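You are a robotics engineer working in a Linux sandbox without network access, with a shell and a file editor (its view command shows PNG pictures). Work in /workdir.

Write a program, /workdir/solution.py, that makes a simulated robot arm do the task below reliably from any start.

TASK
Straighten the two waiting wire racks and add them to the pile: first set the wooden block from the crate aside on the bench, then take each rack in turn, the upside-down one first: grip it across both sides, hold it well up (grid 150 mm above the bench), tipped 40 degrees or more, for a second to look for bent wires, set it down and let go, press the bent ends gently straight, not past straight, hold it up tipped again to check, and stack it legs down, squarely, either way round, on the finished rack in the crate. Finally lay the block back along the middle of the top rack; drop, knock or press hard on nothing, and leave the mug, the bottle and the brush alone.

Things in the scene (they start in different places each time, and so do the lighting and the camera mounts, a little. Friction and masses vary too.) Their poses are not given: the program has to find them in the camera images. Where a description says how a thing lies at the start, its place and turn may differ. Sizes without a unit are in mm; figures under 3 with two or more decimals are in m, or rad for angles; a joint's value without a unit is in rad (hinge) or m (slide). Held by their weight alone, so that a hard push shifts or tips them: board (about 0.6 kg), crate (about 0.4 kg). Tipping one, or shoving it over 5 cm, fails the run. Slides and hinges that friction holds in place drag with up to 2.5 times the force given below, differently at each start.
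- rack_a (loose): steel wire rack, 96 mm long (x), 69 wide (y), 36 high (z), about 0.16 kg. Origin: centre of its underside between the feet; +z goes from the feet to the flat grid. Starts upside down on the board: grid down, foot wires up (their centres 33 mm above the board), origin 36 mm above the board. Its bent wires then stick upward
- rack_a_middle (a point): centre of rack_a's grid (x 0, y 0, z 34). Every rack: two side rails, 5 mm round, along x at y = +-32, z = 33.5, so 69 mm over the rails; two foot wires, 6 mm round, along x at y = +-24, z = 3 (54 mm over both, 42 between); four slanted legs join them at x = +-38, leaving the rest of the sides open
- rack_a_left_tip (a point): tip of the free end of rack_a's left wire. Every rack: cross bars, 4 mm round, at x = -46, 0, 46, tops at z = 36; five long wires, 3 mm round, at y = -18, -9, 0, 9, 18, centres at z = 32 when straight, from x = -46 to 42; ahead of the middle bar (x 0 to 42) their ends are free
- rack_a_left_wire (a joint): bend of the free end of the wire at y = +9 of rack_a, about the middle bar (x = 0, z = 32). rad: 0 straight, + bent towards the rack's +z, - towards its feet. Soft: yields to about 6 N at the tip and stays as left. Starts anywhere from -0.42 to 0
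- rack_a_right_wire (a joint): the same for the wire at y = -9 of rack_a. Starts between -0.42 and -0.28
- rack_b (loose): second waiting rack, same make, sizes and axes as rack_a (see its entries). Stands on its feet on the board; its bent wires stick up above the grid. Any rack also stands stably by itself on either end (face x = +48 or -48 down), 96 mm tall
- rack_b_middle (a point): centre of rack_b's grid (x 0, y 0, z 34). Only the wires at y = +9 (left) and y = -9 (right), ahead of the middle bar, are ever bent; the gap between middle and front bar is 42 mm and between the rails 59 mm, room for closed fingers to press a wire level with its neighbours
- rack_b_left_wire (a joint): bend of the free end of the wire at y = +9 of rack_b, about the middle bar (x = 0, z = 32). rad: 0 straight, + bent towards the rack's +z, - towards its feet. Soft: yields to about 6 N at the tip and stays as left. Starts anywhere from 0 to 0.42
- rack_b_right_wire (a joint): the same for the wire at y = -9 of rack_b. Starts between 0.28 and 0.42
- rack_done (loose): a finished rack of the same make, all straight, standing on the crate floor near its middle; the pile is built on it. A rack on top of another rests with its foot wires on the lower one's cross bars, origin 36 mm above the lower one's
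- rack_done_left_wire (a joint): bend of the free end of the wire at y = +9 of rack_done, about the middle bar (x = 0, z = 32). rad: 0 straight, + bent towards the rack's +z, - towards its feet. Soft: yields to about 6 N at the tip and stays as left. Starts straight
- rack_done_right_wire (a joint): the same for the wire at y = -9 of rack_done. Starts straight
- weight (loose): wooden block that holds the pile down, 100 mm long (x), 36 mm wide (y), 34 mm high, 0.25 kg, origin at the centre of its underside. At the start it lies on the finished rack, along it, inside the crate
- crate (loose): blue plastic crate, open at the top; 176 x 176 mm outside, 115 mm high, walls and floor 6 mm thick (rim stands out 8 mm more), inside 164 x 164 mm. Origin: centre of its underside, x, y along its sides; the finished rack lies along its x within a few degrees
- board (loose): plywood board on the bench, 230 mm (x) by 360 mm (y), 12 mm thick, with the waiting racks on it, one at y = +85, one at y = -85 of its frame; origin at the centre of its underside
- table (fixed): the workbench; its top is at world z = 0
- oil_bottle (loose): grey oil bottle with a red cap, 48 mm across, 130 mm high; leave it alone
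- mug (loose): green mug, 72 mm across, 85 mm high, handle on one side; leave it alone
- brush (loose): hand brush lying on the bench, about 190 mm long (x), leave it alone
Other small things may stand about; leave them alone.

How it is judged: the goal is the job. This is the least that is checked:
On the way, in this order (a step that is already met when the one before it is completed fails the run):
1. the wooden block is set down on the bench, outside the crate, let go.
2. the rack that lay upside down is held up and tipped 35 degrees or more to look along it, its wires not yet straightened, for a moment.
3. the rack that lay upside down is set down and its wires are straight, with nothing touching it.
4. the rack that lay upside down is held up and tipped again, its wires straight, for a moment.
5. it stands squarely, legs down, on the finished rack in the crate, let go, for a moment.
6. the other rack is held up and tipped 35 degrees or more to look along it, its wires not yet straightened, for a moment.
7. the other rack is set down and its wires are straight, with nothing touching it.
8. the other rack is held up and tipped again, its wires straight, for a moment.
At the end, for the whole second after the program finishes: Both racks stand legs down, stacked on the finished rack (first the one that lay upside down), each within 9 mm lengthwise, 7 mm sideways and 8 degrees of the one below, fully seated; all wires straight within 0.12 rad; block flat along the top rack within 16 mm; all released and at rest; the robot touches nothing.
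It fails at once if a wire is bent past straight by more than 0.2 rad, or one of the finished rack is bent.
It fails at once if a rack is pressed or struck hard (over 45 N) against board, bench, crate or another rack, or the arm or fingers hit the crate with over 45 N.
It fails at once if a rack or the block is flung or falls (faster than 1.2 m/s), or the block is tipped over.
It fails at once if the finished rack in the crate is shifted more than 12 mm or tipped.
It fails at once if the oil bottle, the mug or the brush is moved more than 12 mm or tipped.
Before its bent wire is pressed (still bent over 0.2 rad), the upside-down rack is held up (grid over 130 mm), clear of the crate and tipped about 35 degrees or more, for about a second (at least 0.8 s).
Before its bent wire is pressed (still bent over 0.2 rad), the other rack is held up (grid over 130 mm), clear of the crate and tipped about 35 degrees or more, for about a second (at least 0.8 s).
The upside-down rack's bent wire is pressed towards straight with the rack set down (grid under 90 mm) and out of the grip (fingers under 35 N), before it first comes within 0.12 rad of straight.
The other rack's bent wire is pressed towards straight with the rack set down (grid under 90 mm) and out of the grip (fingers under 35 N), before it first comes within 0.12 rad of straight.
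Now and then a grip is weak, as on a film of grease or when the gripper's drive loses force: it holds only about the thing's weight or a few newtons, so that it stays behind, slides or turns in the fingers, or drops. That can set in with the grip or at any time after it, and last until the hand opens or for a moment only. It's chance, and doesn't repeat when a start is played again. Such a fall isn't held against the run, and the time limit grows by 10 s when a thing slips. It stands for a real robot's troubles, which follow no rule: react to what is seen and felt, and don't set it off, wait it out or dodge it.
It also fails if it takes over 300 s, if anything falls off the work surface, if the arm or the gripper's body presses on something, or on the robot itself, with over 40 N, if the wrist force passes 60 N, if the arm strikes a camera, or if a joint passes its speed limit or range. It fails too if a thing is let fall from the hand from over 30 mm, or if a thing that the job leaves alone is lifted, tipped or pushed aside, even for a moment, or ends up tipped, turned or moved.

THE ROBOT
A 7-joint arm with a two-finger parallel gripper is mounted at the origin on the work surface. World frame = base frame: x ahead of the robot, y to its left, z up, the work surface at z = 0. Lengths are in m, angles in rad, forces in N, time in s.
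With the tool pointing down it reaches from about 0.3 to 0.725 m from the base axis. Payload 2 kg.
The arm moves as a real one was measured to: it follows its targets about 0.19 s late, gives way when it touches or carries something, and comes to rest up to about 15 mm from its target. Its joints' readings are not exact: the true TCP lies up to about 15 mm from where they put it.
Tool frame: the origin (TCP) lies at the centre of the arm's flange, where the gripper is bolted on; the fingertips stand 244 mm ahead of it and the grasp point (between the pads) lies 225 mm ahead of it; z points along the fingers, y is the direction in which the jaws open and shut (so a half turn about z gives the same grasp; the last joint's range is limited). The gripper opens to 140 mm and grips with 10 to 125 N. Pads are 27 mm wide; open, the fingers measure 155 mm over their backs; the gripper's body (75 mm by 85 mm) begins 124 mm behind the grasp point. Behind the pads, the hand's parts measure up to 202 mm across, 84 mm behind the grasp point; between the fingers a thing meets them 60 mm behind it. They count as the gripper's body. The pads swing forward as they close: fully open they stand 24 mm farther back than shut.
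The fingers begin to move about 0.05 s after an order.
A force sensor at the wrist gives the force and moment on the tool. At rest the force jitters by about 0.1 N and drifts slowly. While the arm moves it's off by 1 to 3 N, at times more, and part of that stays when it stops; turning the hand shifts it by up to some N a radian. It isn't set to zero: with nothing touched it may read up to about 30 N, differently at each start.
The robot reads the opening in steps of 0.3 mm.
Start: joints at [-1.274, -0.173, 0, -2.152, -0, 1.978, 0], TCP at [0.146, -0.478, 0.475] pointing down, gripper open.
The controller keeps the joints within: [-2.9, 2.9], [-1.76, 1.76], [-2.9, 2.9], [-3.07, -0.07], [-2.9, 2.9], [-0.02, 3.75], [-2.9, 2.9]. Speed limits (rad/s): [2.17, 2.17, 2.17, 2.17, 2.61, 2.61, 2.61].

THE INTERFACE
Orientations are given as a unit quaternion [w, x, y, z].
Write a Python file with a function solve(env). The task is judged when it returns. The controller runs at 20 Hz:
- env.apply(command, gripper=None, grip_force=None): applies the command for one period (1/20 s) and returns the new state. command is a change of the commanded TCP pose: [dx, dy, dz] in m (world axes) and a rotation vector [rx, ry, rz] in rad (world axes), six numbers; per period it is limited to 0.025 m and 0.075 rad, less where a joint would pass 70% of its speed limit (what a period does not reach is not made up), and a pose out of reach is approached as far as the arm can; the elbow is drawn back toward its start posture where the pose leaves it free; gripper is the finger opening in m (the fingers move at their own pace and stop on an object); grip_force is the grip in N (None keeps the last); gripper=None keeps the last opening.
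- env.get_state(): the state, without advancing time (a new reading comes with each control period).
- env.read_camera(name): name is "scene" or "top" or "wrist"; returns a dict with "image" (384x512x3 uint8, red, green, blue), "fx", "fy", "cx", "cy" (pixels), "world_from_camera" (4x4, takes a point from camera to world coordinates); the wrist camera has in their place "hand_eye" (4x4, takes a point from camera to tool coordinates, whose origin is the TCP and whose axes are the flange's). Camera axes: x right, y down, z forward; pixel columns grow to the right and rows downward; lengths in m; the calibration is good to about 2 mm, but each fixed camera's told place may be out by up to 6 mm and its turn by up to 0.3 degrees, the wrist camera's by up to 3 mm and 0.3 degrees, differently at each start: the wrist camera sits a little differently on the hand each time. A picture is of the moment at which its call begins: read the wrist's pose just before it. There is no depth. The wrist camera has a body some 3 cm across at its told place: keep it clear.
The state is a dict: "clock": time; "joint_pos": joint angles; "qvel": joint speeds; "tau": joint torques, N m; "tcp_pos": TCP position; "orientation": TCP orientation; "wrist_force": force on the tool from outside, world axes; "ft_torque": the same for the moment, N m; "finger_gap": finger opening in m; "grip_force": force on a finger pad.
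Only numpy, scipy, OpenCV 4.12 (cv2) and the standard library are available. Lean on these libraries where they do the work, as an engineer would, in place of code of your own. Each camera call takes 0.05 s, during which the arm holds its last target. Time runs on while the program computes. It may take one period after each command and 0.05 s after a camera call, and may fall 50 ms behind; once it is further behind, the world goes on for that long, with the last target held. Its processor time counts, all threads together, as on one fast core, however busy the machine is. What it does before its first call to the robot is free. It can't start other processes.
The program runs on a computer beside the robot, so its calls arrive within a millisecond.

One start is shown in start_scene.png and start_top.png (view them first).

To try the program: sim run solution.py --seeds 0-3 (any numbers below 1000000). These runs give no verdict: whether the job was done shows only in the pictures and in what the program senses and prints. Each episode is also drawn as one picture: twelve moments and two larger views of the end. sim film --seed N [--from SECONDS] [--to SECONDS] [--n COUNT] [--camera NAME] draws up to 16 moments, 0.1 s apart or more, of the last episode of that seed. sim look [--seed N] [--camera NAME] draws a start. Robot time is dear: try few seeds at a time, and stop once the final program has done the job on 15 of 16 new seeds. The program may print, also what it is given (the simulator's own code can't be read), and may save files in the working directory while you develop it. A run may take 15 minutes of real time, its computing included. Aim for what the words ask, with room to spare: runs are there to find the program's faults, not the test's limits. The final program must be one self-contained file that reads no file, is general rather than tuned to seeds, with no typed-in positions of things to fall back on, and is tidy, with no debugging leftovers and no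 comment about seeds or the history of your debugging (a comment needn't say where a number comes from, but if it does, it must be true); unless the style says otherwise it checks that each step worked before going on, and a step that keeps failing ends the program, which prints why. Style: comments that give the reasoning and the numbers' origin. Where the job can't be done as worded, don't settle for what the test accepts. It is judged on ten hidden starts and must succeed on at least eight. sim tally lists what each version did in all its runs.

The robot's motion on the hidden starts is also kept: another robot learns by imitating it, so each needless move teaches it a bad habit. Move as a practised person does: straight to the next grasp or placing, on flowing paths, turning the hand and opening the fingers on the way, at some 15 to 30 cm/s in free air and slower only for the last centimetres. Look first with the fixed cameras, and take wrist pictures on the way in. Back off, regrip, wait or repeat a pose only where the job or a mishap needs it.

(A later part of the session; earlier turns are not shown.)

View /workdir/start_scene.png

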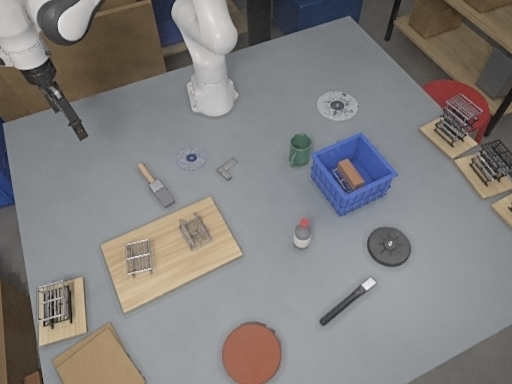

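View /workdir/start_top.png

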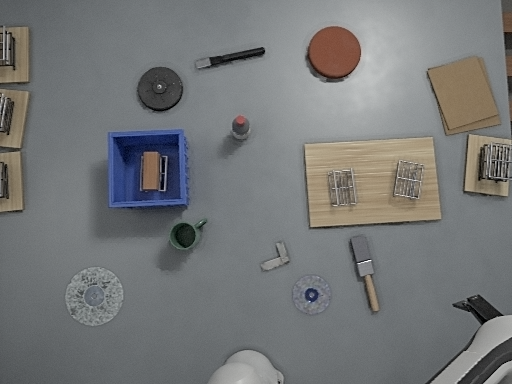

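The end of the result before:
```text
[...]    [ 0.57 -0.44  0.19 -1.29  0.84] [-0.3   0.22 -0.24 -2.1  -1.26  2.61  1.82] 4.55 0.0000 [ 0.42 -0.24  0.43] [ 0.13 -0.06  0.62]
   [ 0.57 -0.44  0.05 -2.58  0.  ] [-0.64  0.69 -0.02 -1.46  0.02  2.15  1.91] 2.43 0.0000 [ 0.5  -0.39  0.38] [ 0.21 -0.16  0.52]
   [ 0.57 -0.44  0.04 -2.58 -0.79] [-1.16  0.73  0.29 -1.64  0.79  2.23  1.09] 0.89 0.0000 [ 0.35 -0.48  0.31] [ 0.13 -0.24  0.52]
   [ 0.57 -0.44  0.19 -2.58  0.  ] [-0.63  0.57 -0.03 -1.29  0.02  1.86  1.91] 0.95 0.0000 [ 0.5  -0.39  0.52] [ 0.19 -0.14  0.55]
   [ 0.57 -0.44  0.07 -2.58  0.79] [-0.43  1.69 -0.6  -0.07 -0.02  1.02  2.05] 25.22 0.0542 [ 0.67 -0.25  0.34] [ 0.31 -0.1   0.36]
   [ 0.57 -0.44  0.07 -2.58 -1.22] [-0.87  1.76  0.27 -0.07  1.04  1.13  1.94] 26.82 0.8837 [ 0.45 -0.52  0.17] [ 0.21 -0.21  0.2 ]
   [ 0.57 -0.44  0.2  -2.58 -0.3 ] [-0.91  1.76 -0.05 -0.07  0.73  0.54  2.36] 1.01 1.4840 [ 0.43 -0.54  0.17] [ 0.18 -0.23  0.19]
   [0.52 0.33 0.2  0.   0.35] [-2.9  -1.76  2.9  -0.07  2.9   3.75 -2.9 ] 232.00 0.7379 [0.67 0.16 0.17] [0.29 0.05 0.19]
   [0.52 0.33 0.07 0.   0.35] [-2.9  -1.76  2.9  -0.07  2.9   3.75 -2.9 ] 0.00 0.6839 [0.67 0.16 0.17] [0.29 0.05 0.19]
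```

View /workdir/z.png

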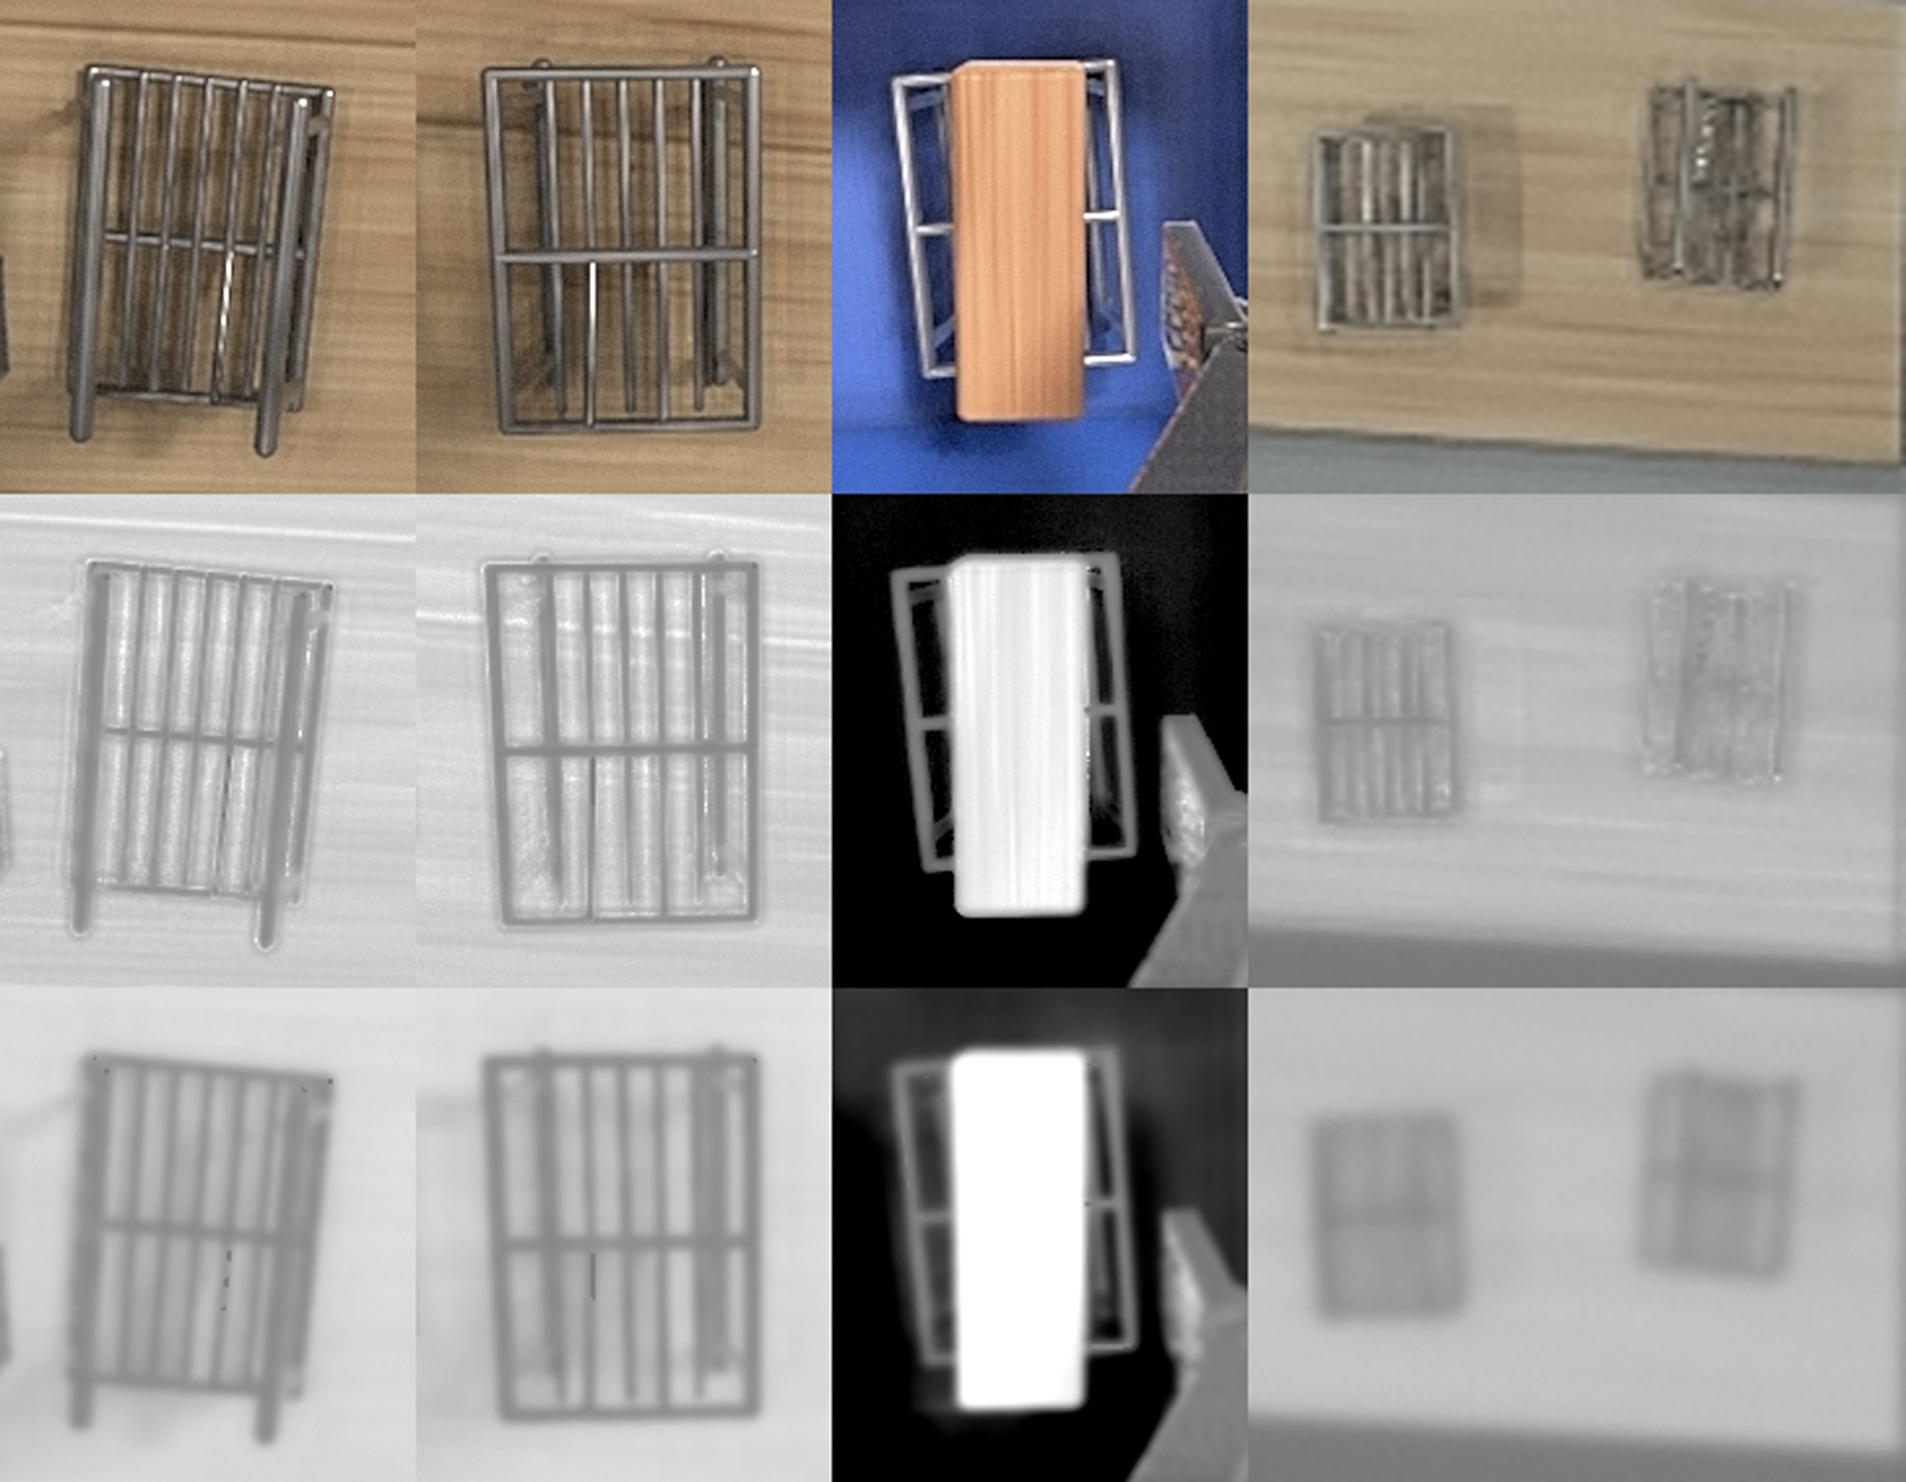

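```bash
cd /workdir; cat > dev/vis.py <<'E'
import time
from collections import deque
from itertools import product

import cv2
import numpy as np
from scipy.spatial.transform import Rotation

cv2.setNumThreads(1)
MM = 1e-3
DEG = np.pi / 180
UP = np.array([0.0, 0.0, 1.0])


# --------------------------------------------------------------------- geometry

def frame(position=(0, 0, 0), yaw=0.0, pitch=0.0, roll=0.0):
    pose = np.eye(4)
    pose[:3, :3] = Rotation.from_euler("ZYX", [yaw, pitch, roll]).as_matrix()
    pose[:3, 3] = position
    return pose


def apply(pose, points):
    return np.asarray(points) @ pose[:3, :3].T + pose[:3, 3]


def inverse(pose):
    return np.linalg.inv(pose)


def wrap(angle, period=2 * np.pi):
    return (angle + period / 2) % period - period / 2


def bearing(vector):
    return np.arctan2(vector[1], vector[0])


def box(x, y, z):
    """Corners of a box, from its (low, high) ranges in mm."""
    return np.array(list(product(x, y, z)), float) * MM


class Shape:
    """What a thing looks like: round wires (ends, radii) and convex solids (corners)."""

    def __init__(self, wires=(), solids=()):
        rows = np.array(wires, float).reshape(-1, 7) * MM
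        self.ends, self.radii = rows[:, :6].reshape(-1, 3), rows[:, 6]
        self.solids = list(solids)
        self.points = np.vstack([self.ends] + self.solids)


def rack_wires(bends=(0.0, 0.0), lift=0.0):
    """Rows (end, end, radius) in mm about the rack's centre, 18 mm above its feet."""
    rows = [(x, -32, 34, x, 32, 34, 2) for x in (-46, 0, 46)]
    for side in (1, -1):
        rows += [(-45.5, 32 * side, 33.5, 45.5, 32 * side, 33.5, 2.5),
                 (-45, 24 * side, 3, 45, 24 * side, 3, 3)]
        rows += [(x, 24 * side, 3, x, 32 * side, 33.5, 1.5) for x in (-38, 38)]
    rows += [(-46, y, 32, 42, y, 32, 1.5) for y in (-18, 0, 18)]
    for y, bend in zip((9, -9), bends):
        rows += [(-46, y, 32, 0, y, 32, 1.5),
                 (0, y, 32, 42 * np.cos(bend), y, 32 + 42 * np.sin(bend), 1.5)]
    return np.array(rows, float) + (lift - 18) * np.array([0, 0, 1, 0, 0, 1, 0])


def fingertip(gap):
    """How far the fingertips stand ahead of the flange.

    The pads swing on links; a 100 mm link gives the stated 244 mm shut and 220 mm open.
    """
    return 0.144 + np.sqrt(0.1 ** 2 - (gap / 2 - 0.005) ** 2)


def pads(gap, length):
    g, tip = gap / 2 / MM, fingertip(gap) / MM
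    return [box((-13.5, 13.5), (s * g, s * (g + 7.5)), (tip - length, tip)) for s in (1, -1)]


def hand_shape(gap):
    """Outline of the fingers and their links, traced over wrist pictures."""
    g, tip = gap / 2 / MM, fingertip(gap) / MM
    solids = pads(gap, 66)
    for s in (1, -1):
        solids.append(box((-14, 14), (s * g, s * (g + 42)), (tip - 92, tip - 66)))
        solids.append(np.vstack([box((-19, 19), (s * (g + 0), s * (g + 15)), (tip - 85, tip - 72)),
                                 box((-19, 19), (s * 5, s * 21), (60, 70))]))
        solids.append(np.vstack([box((-15, 15), (s * (g + 22), s * (g + 44)), (tip - 90, tip - 76)),
                                 box((-15, 15), (s * 40, s * 62), (60, 70))]))
    solids.append(box((-38, 38), (-43, 43), (50, 95)))
    return Shape(solids=solids)


RACK = Shape(rack_wires())
BLOCK = Shape(solids=[box((-50, 50), (-18, 18), (-17, 17))])
BOARD = Shape(solids=[box((-115, 115), (-180, 180), (0, 12))])
CRATE = Shape(solids=[np.vstack([box((-88, 88), (-88, 88), (0, 0)),
                                 box((-96, 96), (-96, 96), (107, 115))])])

# The ways a rack can rest: (pitch, roll, height of its centre).
FEET, BACK, FRONT, REAR, LEFT, RIGHT = "feet", "back", "front", "rear", "left", "right"
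RESTS = {FEET: (0, 0, 0.018), BACK: (0, np.pi, 0.018),
         FRONT: (np.pi / 2, 0, 0.048), REAR: (-np.pi / 2, 0, 0.048),
         LEFT: (0, -104 * DEG, 0.030), RIGHT: (0, 104 * DEG, 0.030)}


def resting(rest, xy, floor, yaw):
    pitch, roll, height = RESTS[rest]
    return frame([xy[0], xy[1], floor + height], yaw, pitch, roll)


# ----------------------------------------------------------------------- vision

def blur(image, sigma):
    return cv2.GaussianBlur(image, (0, 0), sigma)


def disc(size):
    return cv2.getStructuringElement(cv2.MORPH_ELLIPSE, (size, size))


def ramp(value, low, high):
    return np.clip((value - low) / (high - low), 0, 1)


class View:
    """One picture with its camera, in which shapes are found by render and compare."""

    SOFTNESS = 1.3      # px; the cameras blur colour by about this much
    OVERSAMPLE = 4

    def __init__(self, shot, pose, pace=lambda: None):
        self.rgb = shot["image"].astype(np.float32)
        self.focal = np.array([shot["fx"], shot["fy"]])
        self.centre = np.array([shot["cx"], shot["cy"]])
        self.pose = pose
        self.pace = pace
        self.grey = cv2.cvtColor(self.rgb, cv2.COLOR_RGB2GRAY)
        self.warmth = self.rgb[..., 0] - self.rgb[..., 2]
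        self.valid = np.ones_like(self.grey)
        self.whole = (0, 0, self.grey.shape[1], self.grey.shape[0])

    def project(self, points):
        local = (points - self.pose[:3, 3]) @ self.pose[:3, :3]
        depth = np.maximum(local[:, 2:], 0.01)
        return local[:, :2] / depth * self.focal + self.centre, depth

    def on_level(self, pixel, height):
        ray = self.pose[:3, :3] @ np.append((pixel - self.centre) / self.focal, 1)
        return self.pose[:3, 3] + ray * (height - self.pose[2, 3]) / ray[2]

    def window(self, shape, pose, margin):
        pixels = self.project(apply(pose, shape.points))[0]
        low, high = np.floor(pixels.min(0) - margin), np.ceil(pixels.max(0) + margin)
        return tuple(int(v) for v in (*low, *high))

    @staticmethod
    def crop(image, window):
        """The window's part of an image, zero beyond the picture's edge."""
        x0, y0, x1, y1 = window
        return cv2.warpAffine(image, np.float32([[1, 0, -x0], [0, 1, -y0]]), (x1 - x0, y1 - y0),
                              flags=cv2.INTER_NEAREST)

    def render(self, shape, pose, window, softness=SOFTNESS):
        """The share of each pixel in the window that the shape covers."""
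        x0, y0, x1, y1 = window
        k = self.OVERSAMPLE
        outlines = [cv2.convexHull(self.project(apply(pose, s))[0].astype(np.float32))[:, 0]
                    for s in shape.solids]
        if len(shape.radii):
            pixels, depth = self.project(apply(pose, shape.ends))
            a, b = pixels[::2], pixels[1::2]
            along = (b - a) / (np.linalg.norm(b - a, axis=1, keepdims=True) + 1e-9)
            across = along[:, ::-1] * [1, -1]
            ra, rb = (shape.radii[:, None] * self.focal[0] / depth[i::2] for i in (0, 1))
            cap = [(0, 1), (0.87, 0.5), (0.87, -0.5), (0, -1)]
            outlines += list(np.stack([a - ra * (u * along + v * across) for u, v in cap]
                                      + [b + rb * (u * along + v * across) for u, v in cap], 1))
        canvas = np.zeros(((y1 - y0) * k, (x1 - x0) * k), np.uint8)
        for outline in outlines:
            fine = ((outline - (x0 - 0.5, y0 - 0.5)) * k - 0.5) * 16
            cv2.fillConvexPoly(canvas, np.rint(fine).astype(np.int32), 255, cv2.LINE_8, 4)
        cover = cv2.resize(canvas, (x1 - x0, y1 - y0), interpolation=cv2.INTER_AREA)
        self.pace()
        return blur(cover.astype(np.float32) / 255, softness)

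    def hide(self, shape, pose, grow=7):
        """Leave out of all later comparisons the pixels that a shape covers."""
        cover = self.render(shape, pose, self.whole, 0.5) > 0.3
        self.valid *= 1 - cv2.dilate(cover.astype(np.uint8), disc(grow))

    def steel(self):
        """Share of each pixel that is thin bare metal.

        Over wood or the crate, a wire is a gap in the colour. Over the grey bench there
        is no colour to lose, and a wire shows by the shading across it instead.
        """
        light = blur(self.grey, self.SOFTNESS) + 10
        colour = blur(np.abs(self.warmth), 0.6) / np.sqrt(light)
        ground = blur(cv2.morphologyEx(colour, cv2.MORPH_CLOSE, np.ones((21, 21))), 2)
        by_colour = np.clip(1 - colour / (ground + 1e-3), 0, 1)
        plain = cv2.medianBlur(self.grey.astype(np.uint8), 25).astype(np.float32)
        by_shade = blur(ramp(np.abs(self.grey - plain) / (plain + 10), 0.04, 0.25), 1.1)
        coloured = ramp(ground, 1.5, 3.0)
        return coloured * by_colour + (1 - coloured) * by_shade

    def wood(self):
        return ramp(self.warmth / (blur(self.grey, self.SOFTNESS) + 10), 0.08, 0.32)

    def blue(self):
        return ramp(-self.warmth / (blur(self.grey, self.SOFTNESS) + 10), 0.25, 0.55)

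    def search(self, evidence, shape, guesses, reach):
        """Slide each guess level by up to `reach`; gives (score, pose), the best first."""
        evidence = evidence * self.valid
        found = []
        for guess in guesses:
            (pixel,), ((depth,),) = self.project(guess[None, :3, 3])
            slack = int(reach * self.focal[0] / depth) + 1
            window = self.window(shape, guess, 0.010 * self.focal[0] / depth + 3)
            wide = tuple(np.add(window, [-slack, -slack, slack, slack]))
            scores = cv2.matchTemplate(self.crop(evidence, wide), self.render(shape, guess, window),
                                       cv2.TM_CCOEFF_NORMED)
            _, score, _, at = cv2.minMaxLoc(scores)
            pose = guess.copy()
            pose[:3, 3] = self.on_level(pixel + at - slack, guess[2, 3])
            found.append((score, pose))
        return sorted(found, key=lambda f: -f[0])

    def refine(self, evidence, shape, guess, spread, softnesses=(2.5, SOFTNESS)):
        """Gauss-Newton fit of a pose; gives (correlation, pose).

        `spread` is how far the guess may be out along and about the world's axes.
        """
        window = self.window(shape, guess, 14)
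        valid = self.crop(self.valid, window) > 0
        if valid.sum() < 100:
            return 0.0, guess
        spread = np.array(spread, float)
        free = np.flatnonzero(spread)
        pixel = np.linalg.norm(guess[:3, 3] - self.pose[:3, 3]) / self.focal[0]
        size = np.ptp(shape.points, axis=0).max() / 2
        nudge = 0.7 * pixel * np.array([1, 1, 2, 2 / size, 2 / size, 1 / size])

        def moved(x):
            pose = guess.copy()
            pose[:3, :3] = Rotation.from_rotvec(x[3:]).as_matrix() @ guess[:3, :3]
            pose[:3, 3] += x[:3]
            return pose

        x = np.zeros(6)
        for softness in softnesses:
            seen = self.crop(evidence, window)
            if softness > self.SOFTNESS:
                seen = blur(seen, np.sqrt(softness ** 2 - self.SOFTNESS ** 2))
            seen = seen[valid]

            def drawn(x):
                return self.render(shape, moved(x), window, softness)[valid]

            slopes = np.stack([(drawn(x + d / 2) - drawn(x - d / 2)) / d.sum()
                               for d in np.diag(nudge)[free]], 1)
            for _ in range(4):
                model = drawn(x)
                centred = model - model.mean()
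                gain = max(centred @ seen / (centred @ centred + 1e-6), 0.2)
                residual = (seen - seen.mean()) / gain - centred
                # A pixel is worth little, as its error is shared with its neighbours.
                trust = 1 / (residual.var() * 30 + 1e-6)
                prior = spread[free] ** -2
                x[free] += np.linalg.solve(trust * slopes.T @ slopes + np.diag(prior),
                                           trust * slopes.T @ residual - prior * x[free])
        return correlation(drawn(x), seen), moved(x)


def correlation(a, b):
    a, b = a - a.mean(), b - b.mean()
    return float(a @ b / (np.linalg.norm(a) * np.linalg.norm(b) + 1e-9))
E
cat > dev/a3.py <<'E'
import pickle
from vis import *
np.set_printoptions(precision=2,suppress=True,linewidth=170)
def tcp(s):
    T=np.eye(4);T[:3,:3]=Rotation.from_quat(s['orientation'],scalar_first=True).as_matrix();T[:3,3]=s['tcp_pos'];return T
def ov(v,items,img=None):
    im=cv2.resize((v.rgb if img is None else np.dstack([img*255]*3)).astype(np.uint8)[:,:,::-1],None,fx=2,fy=2,interpolation=cv2.INTER_CUBIC)
    for sh,p in items:
        for s in sh.solids:
            cv2.polylines(im,[cv2.convexHull(((v.project(apply(p,s))[0]*2+.5)*16).astype(np.int32))],True,(0,255,0),1,cv2.LINE_AA,4)
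        if len(sh.radii):
            e=((v.project(apply(p,sh.ends))[0]*2+.5)*16).astype(np.int32).reshape(-1,2,2); cv2.polylines(im,list(e),False,(0,0,255),1,cv2.LINE_AA,4)
    return im
def show(p): return '%s %s'%(p[:3,3]*1e3,Rotation.from_matrix(p[:3,:3]).as_euler('ZYX',degrees=True))
if __name__=='__main__':
    S,P,_=pickle.load(open('data/run_7282.pkl','rb'))
    W=[(s,r) for n,s,r in P if n=='wrist']
    out=[]
    for i in (1,2,3,4,8,9):
        s,r=W[i];v=View(r,tcp(s)@r['hand_eye']);t=time.time();v.hide(hand_shape(s['finger_gap']),tcp(s));t1=time.time();E=v.steel();print('t',t1-t,time.time()-t1);it=[(hand_shape(s['finger_gap']),tcp(s))]
        if i>7:
            sc,p=v.search(v.wood(),BLOCK,[frame([.52,.33,.059],y*DEG) for y in range(-30,-10,5)],.03)[0]
            sc,p=v.refine(v.wood(),BLOCK,p,[.01,.01,.01,0,0,.1]);print(i,'block',sc,show(p));it.append((BLOCK,p));v.hide(BLOCK,p)
        for xy,fl,y0 in ([((.5,-.392),.012,0),((.48,-.229),.012,0)] if i<7 else [((.52,.33),.006,-20)]):
            t=time.time()
            for rest in (FEET,BACK):
                t=time.time()
                sc0,p=v.search(E,RACK,[resting(rest,xy,fl,(y0+y)*DEG) for y in range(-12,13,4)],.025)[0];t1=time.time()
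                sc,p=v.refine(E,RACK,p,[.01,.01,.01,.02,.02,.1]);print(i,rest,'%.2f %.2f'%(sc0,sc),show(p),'%.3f %.3f'%(t1-t,time.time()-t1))
                if rest==FEET or sc>best[0]: best=(sc,p)
            it.append((RACK,best[1]))
        out.append(ov(v,it) if i in(2,9) else ov(v,it[:1],E))
    s,r=W[0];v=View(r,tcp(s)@r['hand_eye']);out[0]=ov(v,[(hand_shape(s['finger_gap']),tcp(s))])
    s,r=W[5];v=View(r,tcp(s)@r['hand_eye']);out[2]=ov(v,[(hand_shape(s['finger_gap']),tcp(s))])
    cv2.imwrite('z.png',np.vstack([np.hstack(out[i:i+2]) for i in (0,2,4)]))
E
python3 dev/a3.py
```

View /workdir/z.png

```text
t 0.008896350860595703 0.017904996871948242
1 feet 0.55 0.74 [ 506.21 -409.53    6.1 ] [-7.14 -4.63 -0.69] 0.027 0.033
1 back 0.92 0.97 [ 504.83 -409.04   29.22] [ -6.73   0.78 177.98] 0.021 0.034
1 feet 0.89 0.93 [ 481.54 -240.04   27.52] [ 1.04 -0.01 -1.46] 0.025 0.031
1 back 0.54 0.59 [ 483.11 -251.31   35.9 ] [  1.23  -0.18 179.83] 0.024 0.033
t 0.011876106262207031 0.016335725784301758
2 feet 0.48 0.55 [ 501.27 -411.76   32.38] [-6.56 -0.58  0.8 ] 0.033 0.030
2 back 0.77 0.95 [ 504.6  -406.23   30.78] [ -6.58   0.12 177.84] 0.026 0.030
2 feet 0.83 0.90 [ 481.07 -237.86   28.84] [ 1.2   0.19 -1.65] 0.031 0.043
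2 back 0.49 0.45 [ 481.47 -230.05   27.8 ] [  2.03   0.4  177.33] 0.031 0.038
t 0.00559687614440918 0.01435232162475586
3 feet 0.45 0.47 [ 503.43 -425.34   18.21] [-7.27 -1.29 -1.08] 0.023 0.032
3 back 0.79 0.94 [ 506.81 -408.9    35.09] [ -6.94  -0.47 178.81] 0.023 0.033
3 feet 0.93 0.96 [ 484.08 -239.47   31.08] [ 0.92 -0.06 -1.96] 0.021 0.031
3 back 0.50 0.50 [ 487.97 -240.08   27.86] [ -9.66  -0.42 179.23] 0.019 0.034
t 0.00557255744934082 0.013846158981323242
4 feet 0.23 0.70 [ 503.33 -399.19   17.7 ] [-6.96  0.11 -1.12] 0.031 0.036
4 back 0.31 0.93 [ 506.72 -404.84   36.66] [ -6.35  -0.14 179.25] 0.034 0.036
4 feet 0.74 0.97 [ 483.99 -236.75   32.43] [ 1.24 -1.2  -2.28] 0.032 0.041
4 back 0.43 0.50 [ 487.06 -230.91   27.36] [  0.3    0.52 178.57] 0.031 0.036
t 0.006663084030151367 0.015377521514892578
8 block 0.9813829064369202 [534.18 324.63  58.06] [-21.44   0.     0.  ]
8 feet 0.48 0.97 [532.53 322.4   26.03] [-17.27   0.42   0.05] 0.021 0.030
8 back 0.30 0.79 [530.47 323.73  57.47] [-19.01  -1.56 177.39] 0.021 0.027
t 0.0056765079498291016 0.015123605728149414
9 block 0.9925025105476379 [532.98 326.27  64.05] [-21.08   0.     0.  ]
9 feet 0.46 0.94 [530.65 323.46  25.25] [-17.16   1.    -0.74] 0.025 0.034
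9 back 0.26 0.54 [528.55 322.24  37.98] [-25.23   0.17 178.81] 0.023 0.032
```

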